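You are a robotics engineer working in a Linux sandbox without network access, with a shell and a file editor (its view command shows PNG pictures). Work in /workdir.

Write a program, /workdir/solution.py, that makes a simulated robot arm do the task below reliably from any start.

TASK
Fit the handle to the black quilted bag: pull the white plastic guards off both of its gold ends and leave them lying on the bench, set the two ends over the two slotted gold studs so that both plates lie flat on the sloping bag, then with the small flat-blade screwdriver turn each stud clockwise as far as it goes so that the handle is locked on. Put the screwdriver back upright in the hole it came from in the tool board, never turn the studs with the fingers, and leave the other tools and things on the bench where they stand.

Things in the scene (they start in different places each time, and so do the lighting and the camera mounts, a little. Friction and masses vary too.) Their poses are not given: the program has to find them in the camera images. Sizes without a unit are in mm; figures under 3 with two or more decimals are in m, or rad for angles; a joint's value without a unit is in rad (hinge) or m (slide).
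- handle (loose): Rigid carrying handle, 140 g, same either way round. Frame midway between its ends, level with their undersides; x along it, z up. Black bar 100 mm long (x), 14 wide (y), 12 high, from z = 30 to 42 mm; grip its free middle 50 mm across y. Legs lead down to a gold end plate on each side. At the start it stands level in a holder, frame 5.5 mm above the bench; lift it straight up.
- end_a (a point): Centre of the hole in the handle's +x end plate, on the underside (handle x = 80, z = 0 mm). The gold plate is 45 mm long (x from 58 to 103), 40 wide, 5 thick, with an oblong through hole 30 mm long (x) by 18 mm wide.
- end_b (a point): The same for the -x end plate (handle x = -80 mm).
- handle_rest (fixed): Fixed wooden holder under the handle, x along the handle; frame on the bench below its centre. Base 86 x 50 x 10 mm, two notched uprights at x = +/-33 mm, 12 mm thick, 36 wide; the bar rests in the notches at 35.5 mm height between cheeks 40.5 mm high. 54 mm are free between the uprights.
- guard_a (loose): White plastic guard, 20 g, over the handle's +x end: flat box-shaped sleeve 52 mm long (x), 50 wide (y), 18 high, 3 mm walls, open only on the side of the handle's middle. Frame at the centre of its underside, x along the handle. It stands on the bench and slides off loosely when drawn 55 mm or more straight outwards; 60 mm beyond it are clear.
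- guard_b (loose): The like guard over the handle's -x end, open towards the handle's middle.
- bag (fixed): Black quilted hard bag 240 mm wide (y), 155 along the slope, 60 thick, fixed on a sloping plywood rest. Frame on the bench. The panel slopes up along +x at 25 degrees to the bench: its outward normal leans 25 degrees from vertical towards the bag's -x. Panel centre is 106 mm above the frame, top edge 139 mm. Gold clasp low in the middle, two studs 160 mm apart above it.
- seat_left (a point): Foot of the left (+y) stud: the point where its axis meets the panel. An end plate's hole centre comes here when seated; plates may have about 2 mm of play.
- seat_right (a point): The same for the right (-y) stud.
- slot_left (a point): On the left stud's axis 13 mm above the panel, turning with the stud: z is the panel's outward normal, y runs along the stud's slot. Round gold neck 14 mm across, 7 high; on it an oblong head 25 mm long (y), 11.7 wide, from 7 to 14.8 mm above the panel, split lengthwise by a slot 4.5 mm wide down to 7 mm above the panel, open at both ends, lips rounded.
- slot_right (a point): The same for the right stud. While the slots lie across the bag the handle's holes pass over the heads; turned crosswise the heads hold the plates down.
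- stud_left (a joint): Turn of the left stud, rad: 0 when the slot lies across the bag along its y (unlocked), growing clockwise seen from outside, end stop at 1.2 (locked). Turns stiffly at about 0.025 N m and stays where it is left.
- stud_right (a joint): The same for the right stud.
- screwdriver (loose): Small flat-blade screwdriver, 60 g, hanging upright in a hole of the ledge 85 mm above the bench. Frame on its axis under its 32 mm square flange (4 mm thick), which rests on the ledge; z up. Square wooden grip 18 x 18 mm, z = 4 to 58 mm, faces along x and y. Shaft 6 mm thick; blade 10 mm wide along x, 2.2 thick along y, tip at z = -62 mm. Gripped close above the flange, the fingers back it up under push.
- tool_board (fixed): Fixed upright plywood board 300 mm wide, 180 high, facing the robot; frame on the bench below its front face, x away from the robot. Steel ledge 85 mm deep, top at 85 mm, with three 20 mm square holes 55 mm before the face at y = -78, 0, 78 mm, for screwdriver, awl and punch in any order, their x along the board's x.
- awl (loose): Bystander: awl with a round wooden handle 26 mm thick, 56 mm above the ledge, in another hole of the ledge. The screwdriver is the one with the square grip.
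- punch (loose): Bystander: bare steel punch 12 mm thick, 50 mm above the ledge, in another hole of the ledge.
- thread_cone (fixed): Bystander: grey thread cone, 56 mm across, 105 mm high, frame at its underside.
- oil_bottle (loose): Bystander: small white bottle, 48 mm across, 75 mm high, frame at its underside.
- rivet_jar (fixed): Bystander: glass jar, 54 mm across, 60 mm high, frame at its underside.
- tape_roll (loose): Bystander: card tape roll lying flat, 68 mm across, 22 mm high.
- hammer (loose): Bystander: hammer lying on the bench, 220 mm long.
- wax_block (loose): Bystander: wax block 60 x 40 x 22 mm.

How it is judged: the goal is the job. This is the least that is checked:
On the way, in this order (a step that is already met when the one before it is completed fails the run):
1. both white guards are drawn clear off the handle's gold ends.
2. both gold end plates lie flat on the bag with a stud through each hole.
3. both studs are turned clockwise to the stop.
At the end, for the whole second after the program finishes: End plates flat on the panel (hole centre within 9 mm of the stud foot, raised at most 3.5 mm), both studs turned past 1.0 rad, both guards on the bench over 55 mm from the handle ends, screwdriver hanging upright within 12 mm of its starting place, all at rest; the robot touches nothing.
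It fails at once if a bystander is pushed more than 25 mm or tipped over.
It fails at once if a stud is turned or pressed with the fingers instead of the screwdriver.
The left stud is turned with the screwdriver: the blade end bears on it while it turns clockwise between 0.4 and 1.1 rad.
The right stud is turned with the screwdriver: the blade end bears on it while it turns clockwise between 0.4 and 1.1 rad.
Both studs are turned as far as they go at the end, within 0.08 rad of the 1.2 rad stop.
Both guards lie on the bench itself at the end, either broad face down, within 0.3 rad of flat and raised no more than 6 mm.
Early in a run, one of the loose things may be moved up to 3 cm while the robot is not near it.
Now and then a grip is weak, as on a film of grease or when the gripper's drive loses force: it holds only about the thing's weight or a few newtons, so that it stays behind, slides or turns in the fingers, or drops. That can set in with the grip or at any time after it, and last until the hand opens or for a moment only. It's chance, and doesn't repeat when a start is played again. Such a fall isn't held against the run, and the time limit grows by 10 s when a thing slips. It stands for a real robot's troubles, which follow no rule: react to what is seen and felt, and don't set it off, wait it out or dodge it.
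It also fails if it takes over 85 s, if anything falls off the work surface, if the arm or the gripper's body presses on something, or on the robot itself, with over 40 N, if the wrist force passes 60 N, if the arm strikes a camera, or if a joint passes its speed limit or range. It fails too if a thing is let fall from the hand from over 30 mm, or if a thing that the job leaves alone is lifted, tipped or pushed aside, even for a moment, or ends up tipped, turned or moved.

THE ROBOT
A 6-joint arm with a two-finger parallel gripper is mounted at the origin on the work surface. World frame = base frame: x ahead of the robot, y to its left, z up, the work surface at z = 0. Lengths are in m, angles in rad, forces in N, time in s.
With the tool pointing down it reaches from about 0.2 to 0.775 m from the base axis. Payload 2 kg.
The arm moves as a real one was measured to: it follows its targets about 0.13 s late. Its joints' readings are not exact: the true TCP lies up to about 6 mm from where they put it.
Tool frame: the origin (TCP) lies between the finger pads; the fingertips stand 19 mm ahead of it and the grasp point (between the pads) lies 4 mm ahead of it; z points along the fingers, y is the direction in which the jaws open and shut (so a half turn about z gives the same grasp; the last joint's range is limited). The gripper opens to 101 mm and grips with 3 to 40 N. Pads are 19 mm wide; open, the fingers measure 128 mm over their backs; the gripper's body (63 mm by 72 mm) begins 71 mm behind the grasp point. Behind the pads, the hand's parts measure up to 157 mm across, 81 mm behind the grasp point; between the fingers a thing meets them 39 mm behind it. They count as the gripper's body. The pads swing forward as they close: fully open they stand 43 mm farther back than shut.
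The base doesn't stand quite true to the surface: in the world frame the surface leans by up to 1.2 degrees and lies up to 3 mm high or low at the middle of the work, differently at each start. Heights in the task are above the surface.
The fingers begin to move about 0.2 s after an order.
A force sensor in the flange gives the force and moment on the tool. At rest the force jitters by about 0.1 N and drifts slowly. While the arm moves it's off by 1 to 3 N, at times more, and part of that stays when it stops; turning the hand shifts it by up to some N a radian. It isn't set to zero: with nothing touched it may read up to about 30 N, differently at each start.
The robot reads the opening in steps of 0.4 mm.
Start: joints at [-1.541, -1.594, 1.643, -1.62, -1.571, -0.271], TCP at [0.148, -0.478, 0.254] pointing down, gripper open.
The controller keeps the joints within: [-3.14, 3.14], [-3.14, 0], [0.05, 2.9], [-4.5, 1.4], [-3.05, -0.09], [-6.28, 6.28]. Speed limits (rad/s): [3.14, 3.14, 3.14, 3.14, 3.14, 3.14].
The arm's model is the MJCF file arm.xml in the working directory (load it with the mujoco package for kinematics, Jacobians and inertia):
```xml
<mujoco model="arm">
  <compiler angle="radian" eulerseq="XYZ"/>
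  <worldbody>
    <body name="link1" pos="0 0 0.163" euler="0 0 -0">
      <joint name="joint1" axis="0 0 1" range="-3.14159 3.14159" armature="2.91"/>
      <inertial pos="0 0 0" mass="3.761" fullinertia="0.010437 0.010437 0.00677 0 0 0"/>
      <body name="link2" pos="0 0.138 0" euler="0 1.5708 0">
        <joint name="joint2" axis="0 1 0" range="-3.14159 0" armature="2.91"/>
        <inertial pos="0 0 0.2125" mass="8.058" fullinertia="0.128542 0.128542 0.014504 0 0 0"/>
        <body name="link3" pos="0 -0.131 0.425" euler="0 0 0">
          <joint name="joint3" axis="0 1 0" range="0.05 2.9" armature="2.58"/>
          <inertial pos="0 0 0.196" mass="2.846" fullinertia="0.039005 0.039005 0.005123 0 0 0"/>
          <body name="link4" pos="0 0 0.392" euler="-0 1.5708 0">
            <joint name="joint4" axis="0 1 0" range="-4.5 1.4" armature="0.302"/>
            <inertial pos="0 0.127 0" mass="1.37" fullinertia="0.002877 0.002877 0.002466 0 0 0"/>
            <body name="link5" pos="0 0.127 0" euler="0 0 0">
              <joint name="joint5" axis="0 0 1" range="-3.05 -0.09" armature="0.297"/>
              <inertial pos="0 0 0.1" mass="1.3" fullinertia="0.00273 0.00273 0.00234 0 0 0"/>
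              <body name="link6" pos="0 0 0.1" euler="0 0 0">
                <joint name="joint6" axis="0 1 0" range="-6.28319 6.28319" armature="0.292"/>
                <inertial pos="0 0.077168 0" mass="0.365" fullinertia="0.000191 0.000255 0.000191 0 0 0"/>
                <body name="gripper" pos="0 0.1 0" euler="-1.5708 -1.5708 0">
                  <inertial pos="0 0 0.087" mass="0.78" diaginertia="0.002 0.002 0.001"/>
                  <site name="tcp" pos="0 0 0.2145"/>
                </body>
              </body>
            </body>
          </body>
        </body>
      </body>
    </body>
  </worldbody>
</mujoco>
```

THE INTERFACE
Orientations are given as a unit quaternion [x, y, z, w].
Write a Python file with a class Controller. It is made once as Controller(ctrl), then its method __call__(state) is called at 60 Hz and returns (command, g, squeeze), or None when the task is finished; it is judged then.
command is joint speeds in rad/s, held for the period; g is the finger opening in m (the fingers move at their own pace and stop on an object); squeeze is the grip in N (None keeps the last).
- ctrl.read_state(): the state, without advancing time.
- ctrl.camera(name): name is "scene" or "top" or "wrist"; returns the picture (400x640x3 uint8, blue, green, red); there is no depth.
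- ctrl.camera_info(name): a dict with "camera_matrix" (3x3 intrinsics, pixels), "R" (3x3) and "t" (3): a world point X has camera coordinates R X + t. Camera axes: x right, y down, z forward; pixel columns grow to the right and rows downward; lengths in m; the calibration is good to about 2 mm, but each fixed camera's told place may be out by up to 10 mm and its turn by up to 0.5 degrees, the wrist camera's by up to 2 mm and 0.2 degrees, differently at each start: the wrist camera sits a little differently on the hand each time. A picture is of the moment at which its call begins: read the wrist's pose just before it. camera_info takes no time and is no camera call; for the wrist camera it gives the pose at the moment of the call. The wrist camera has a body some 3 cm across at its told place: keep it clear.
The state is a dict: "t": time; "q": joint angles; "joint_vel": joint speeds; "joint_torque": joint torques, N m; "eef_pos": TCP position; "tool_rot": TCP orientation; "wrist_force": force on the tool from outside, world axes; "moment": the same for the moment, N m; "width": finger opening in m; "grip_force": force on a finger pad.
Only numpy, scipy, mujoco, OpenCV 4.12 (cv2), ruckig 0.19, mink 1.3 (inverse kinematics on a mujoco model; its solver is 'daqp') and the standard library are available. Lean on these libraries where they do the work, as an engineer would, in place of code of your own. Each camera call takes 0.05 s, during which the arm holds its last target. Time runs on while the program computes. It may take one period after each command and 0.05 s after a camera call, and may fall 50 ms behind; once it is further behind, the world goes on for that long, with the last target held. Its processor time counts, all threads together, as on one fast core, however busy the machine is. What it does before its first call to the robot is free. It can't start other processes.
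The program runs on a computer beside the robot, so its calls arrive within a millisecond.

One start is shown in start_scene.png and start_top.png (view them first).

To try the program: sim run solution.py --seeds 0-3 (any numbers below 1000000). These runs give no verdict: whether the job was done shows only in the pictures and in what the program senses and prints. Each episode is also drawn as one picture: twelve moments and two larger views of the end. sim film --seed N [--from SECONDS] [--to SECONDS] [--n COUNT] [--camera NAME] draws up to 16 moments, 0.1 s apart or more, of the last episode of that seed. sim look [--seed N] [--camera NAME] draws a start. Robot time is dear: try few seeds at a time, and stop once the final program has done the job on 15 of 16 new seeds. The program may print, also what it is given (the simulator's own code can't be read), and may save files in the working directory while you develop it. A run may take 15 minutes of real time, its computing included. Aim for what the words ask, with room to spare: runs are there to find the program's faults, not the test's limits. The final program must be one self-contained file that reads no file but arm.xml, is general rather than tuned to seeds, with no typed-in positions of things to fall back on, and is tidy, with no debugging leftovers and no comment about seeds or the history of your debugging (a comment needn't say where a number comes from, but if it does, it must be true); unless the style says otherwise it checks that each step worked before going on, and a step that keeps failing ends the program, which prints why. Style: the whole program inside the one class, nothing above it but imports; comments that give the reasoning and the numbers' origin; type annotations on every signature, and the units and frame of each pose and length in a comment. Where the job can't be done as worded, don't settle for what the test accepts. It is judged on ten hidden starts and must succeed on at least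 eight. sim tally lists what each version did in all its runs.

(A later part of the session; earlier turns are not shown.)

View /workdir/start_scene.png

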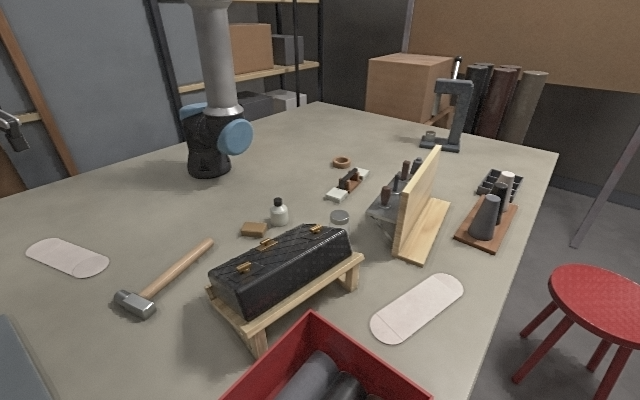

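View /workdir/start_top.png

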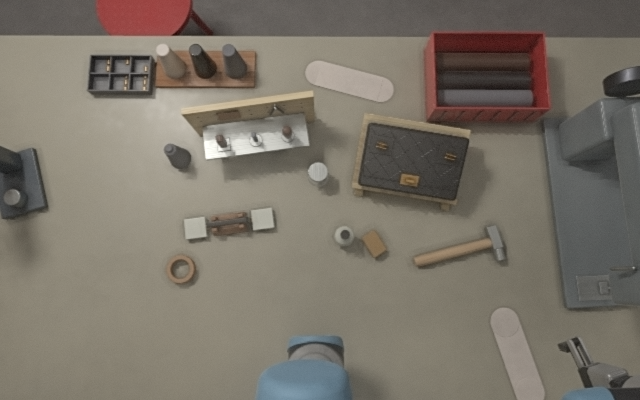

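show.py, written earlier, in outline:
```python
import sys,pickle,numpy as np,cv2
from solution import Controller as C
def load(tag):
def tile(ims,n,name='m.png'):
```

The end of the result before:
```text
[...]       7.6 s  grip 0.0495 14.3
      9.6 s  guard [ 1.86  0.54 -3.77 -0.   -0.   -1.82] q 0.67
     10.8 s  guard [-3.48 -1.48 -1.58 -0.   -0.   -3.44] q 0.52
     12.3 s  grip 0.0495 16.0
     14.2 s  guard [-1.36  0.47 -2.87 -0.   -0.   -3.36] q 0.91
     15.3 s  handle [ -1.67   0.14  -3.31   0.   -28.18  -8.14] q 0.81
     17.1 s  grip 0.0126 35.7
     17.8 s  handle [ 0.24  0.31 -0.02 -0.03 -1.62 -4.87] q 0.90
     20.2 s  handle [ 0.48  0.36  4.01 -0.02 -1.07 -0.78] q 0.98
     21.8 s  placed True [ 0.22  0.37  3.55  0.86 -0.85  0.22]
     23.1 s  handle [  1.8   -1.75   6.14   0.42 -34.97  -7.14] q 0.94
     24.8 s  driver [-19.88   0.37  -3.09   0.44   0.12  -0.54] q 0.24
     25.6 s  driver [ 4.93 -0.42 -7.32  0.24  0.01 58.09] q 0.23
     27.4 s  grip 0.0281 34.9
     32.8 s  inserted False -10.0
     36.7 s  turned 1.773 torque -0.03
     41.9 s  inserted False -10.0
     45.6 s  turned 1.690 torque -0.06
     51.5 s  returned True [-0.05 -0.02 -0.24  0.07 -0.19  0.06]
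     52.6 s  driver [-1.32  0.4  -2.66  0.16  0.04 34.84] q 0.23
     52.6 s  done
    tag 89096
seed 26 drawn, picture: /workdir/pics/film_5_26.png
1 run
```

```bash
cd /workdir; python show.py 89096
```

View /workdir/m.png

View /workdir/p.png

View /workdir/pics/film_5_26.png

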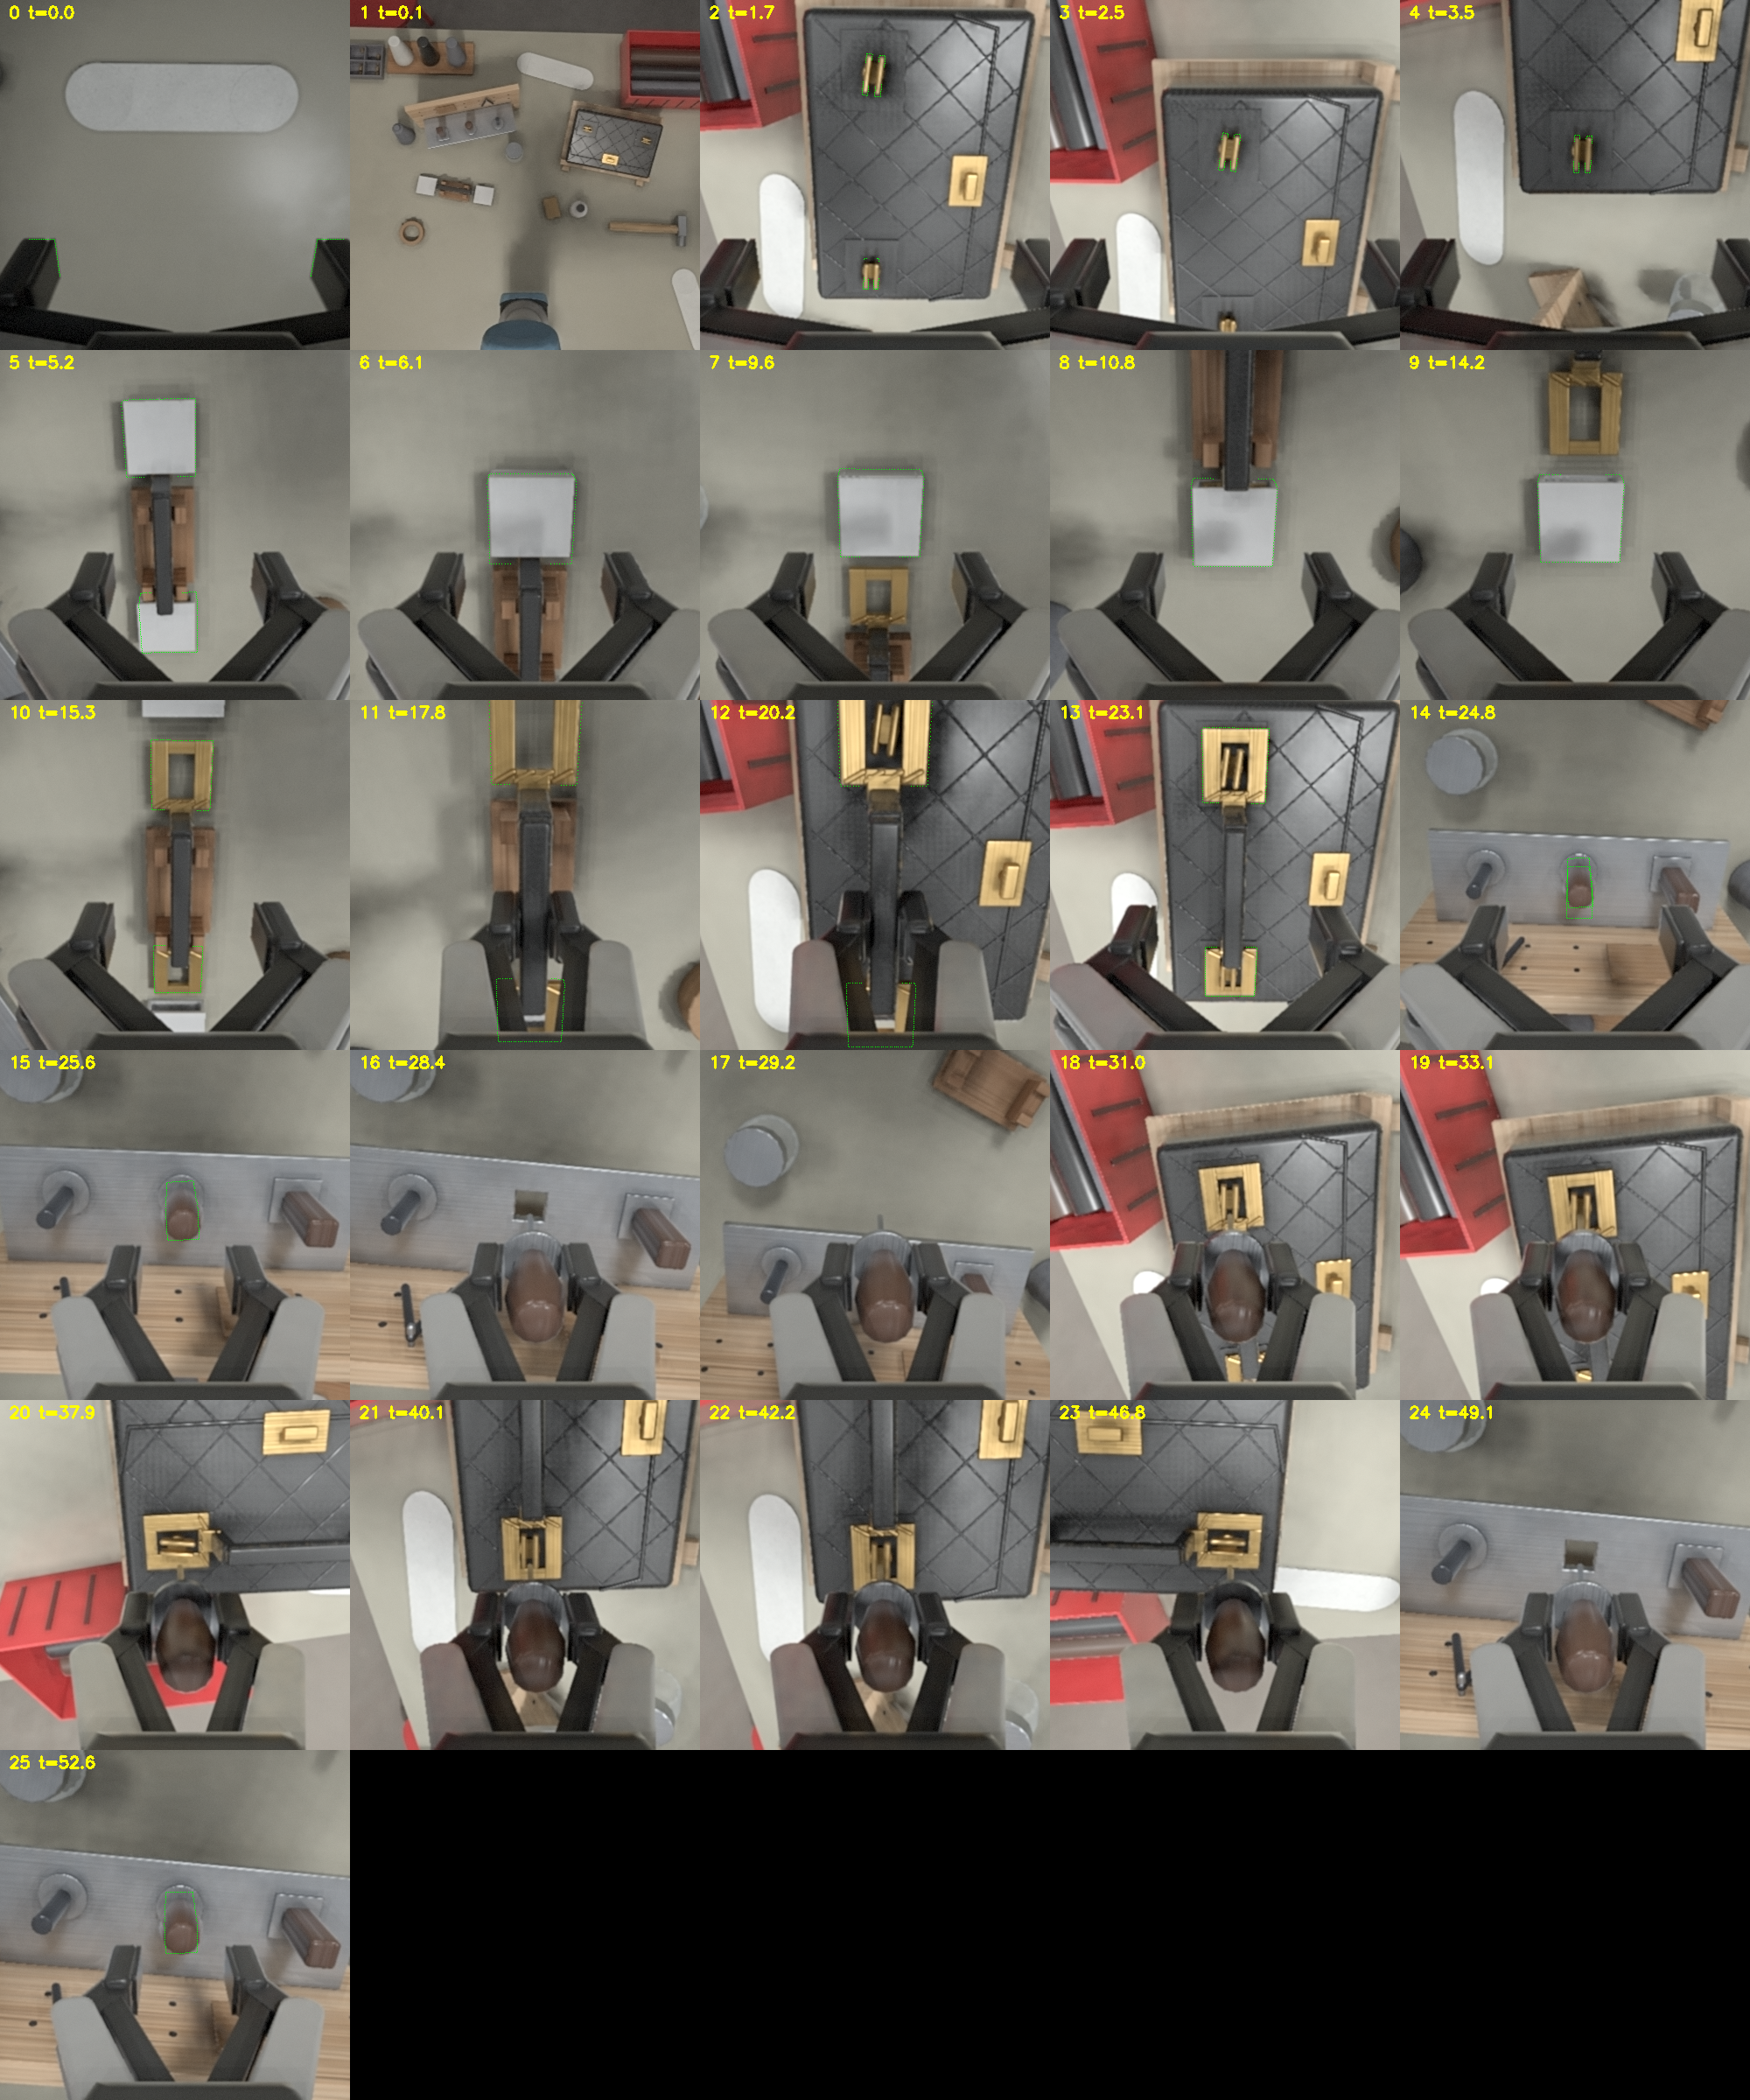

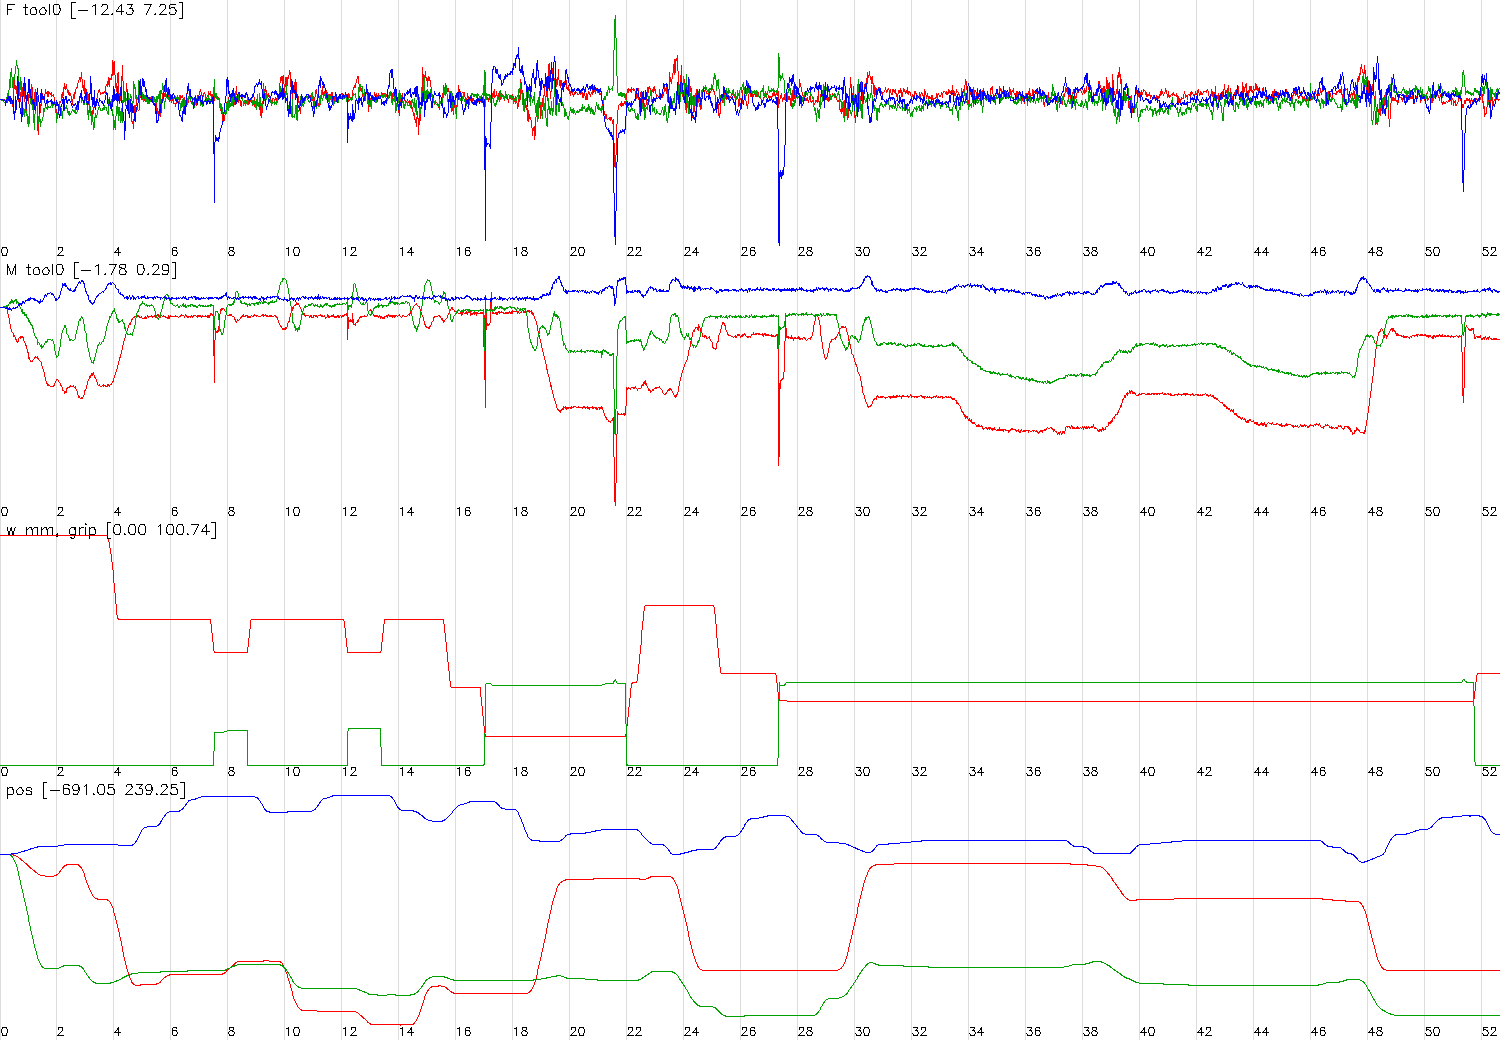

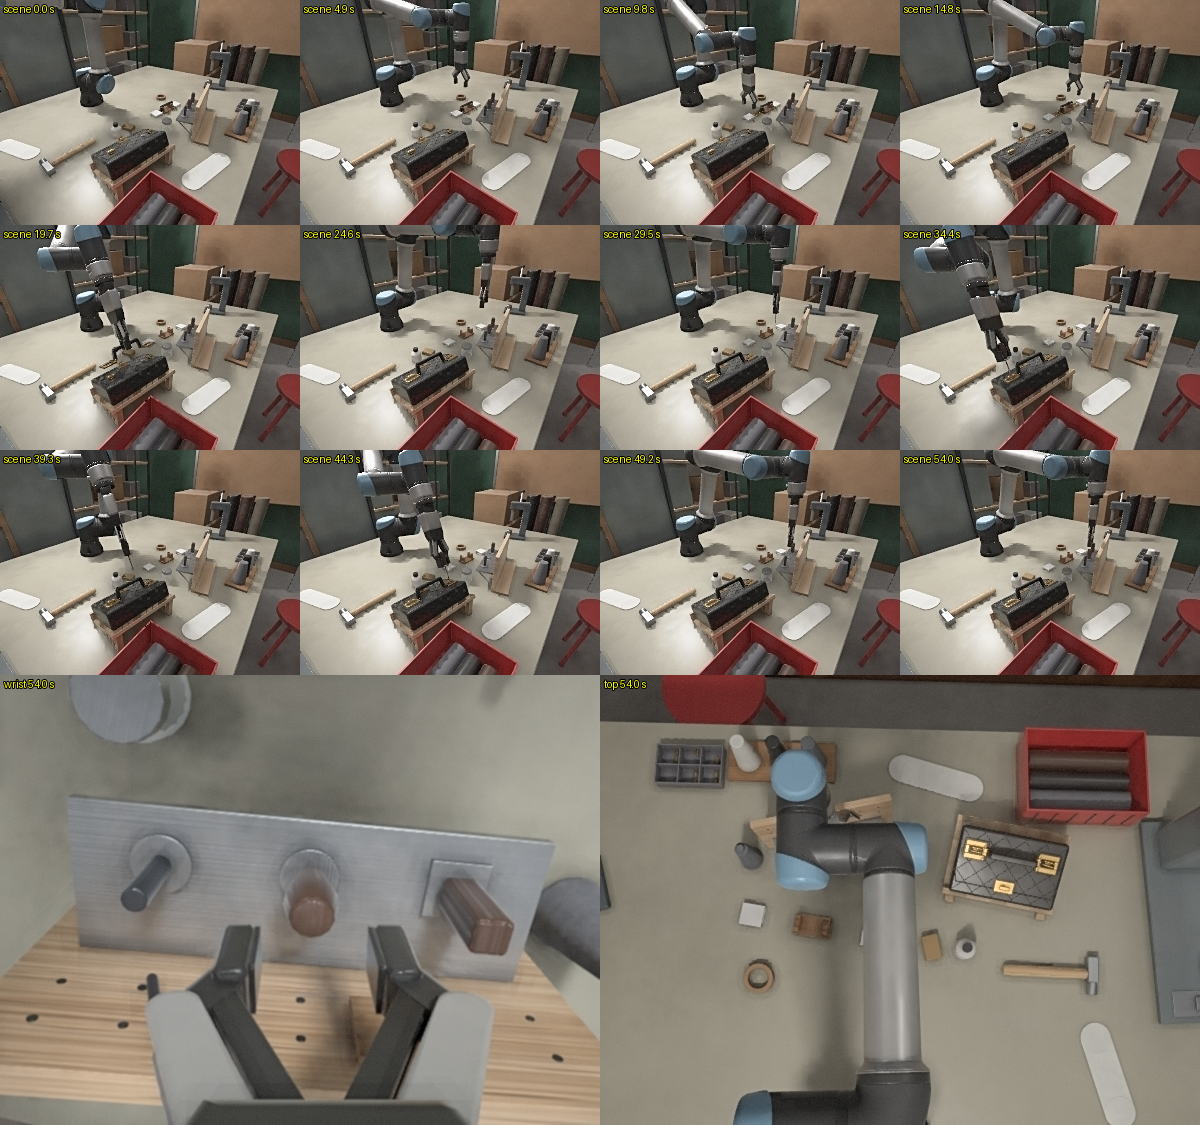

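```bash
cd /workdir; cat > an.py <<'E'
from show import *
from scipy.optimize import least_squares
D=load('89096');V=D['views']
seat=D['F'][-6]['guess'] if 0 else [f for f in D['F'] if f['views']==[13]][0]['guess']
def rect(v,r=.00025):
    G=np.array([[r,0,-.14],[0,r,-.13],[0,0,0],[0,0,1]])
    return cv2.warpPerspective(cv2.cvtColor(v.image,cv2.COLOR_BGR2GRAY),v.matrix@seat@G,(1120,720),flags=cv2.INTER_CUBIC|cv2.WARP_INVERSE_MAP)
ids=[2,3,4,12,13,18,19,20,21,22,23]
R={i:rect(V[i]) for i in ids}
tile([cv2.resize(R[i],None,fx=.5,fy=.5) for i in ids],3)
hp=lambda a:cv2.GaussianBlur(a.astype(np.float32),(0,0),2)-cv2.GaussianBlur(a.astype(np.float32),(0,0),10)
H={i:hp(R[i]) for i in ids}
for i in ids[1:]:
    o=[]
    for x,y in [(200,300),(330,300),(450,330),(650,330),(780,300),(900,300)]:
        m=cv2.matchTemplate(H[i][y-80:y+80,x-80:x+80],H[2][y-60:y+60,x-60:x+60],cv2.TM_CCOEFF_NORMED); m=cv2.resize(m,None,fx=5,fy=5,interpolation=cv2.INTER_CUBIC);_,s,_,l=cv2.minMaxLoc(m)
        o.append('(%5.2f %5.2f)'%tuple((np.array(l)-102)*.05) if s>.6 else ' '*13)
    print(i,*o,c.offset(seat,V[i].tool)[:3]*1e3)
E
python an.py
```

View /workdir/m.png

```text
3               ( 3.30 -2.65) (-0.10  0.40) ( 0.15  0.40) (-0.05  0.40) (-0.15  0.40) [ 79.88  -0.3  110.7 ]
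4               (-1.10 -1.40) (-0.10 -1.85)                                           [-79.95   0.95 110.14]
12                             ( 0.15 -1.35) ( 0.10 -1.20) ( 0.10 -1.00)               [-0.13 -0.08 62.1 ]
13                             (-0.05 -0.40) (-0.05 -0.35) ( 0.10 -0.40) (-0.10 -0.30) [ 24.87   0.01 109.77]
18                                           (-0.15  0.60) (-0.10  0.45) (-0.20  0.50) [ 79.6    0.12 108.  ]
19                                           ( 0.15  0.10) ( 0.05  0.30) (-0.15  0.30) [79.66  0.23 90.74]
20                             ( 0.90  0.95) ( 0.80  1.15) ( 0.65  0.40) ( 0.45  0.60) [ 79.98   0.46 120.56]
21               (-0.95 -1.40) (-0.10 -1.85)                                           [-80.99  -0.79 108.05]
22               (-0.85 -1.60) ( 0.10 -2.10)                                           [-80.96  -0.71  90.75]
23               (-0.60 -1.85) ( 1.80 -0.70) ( 2.10 -0.50) (-0.10 -1.55)               [-80.66  -0.41 120.61]
```

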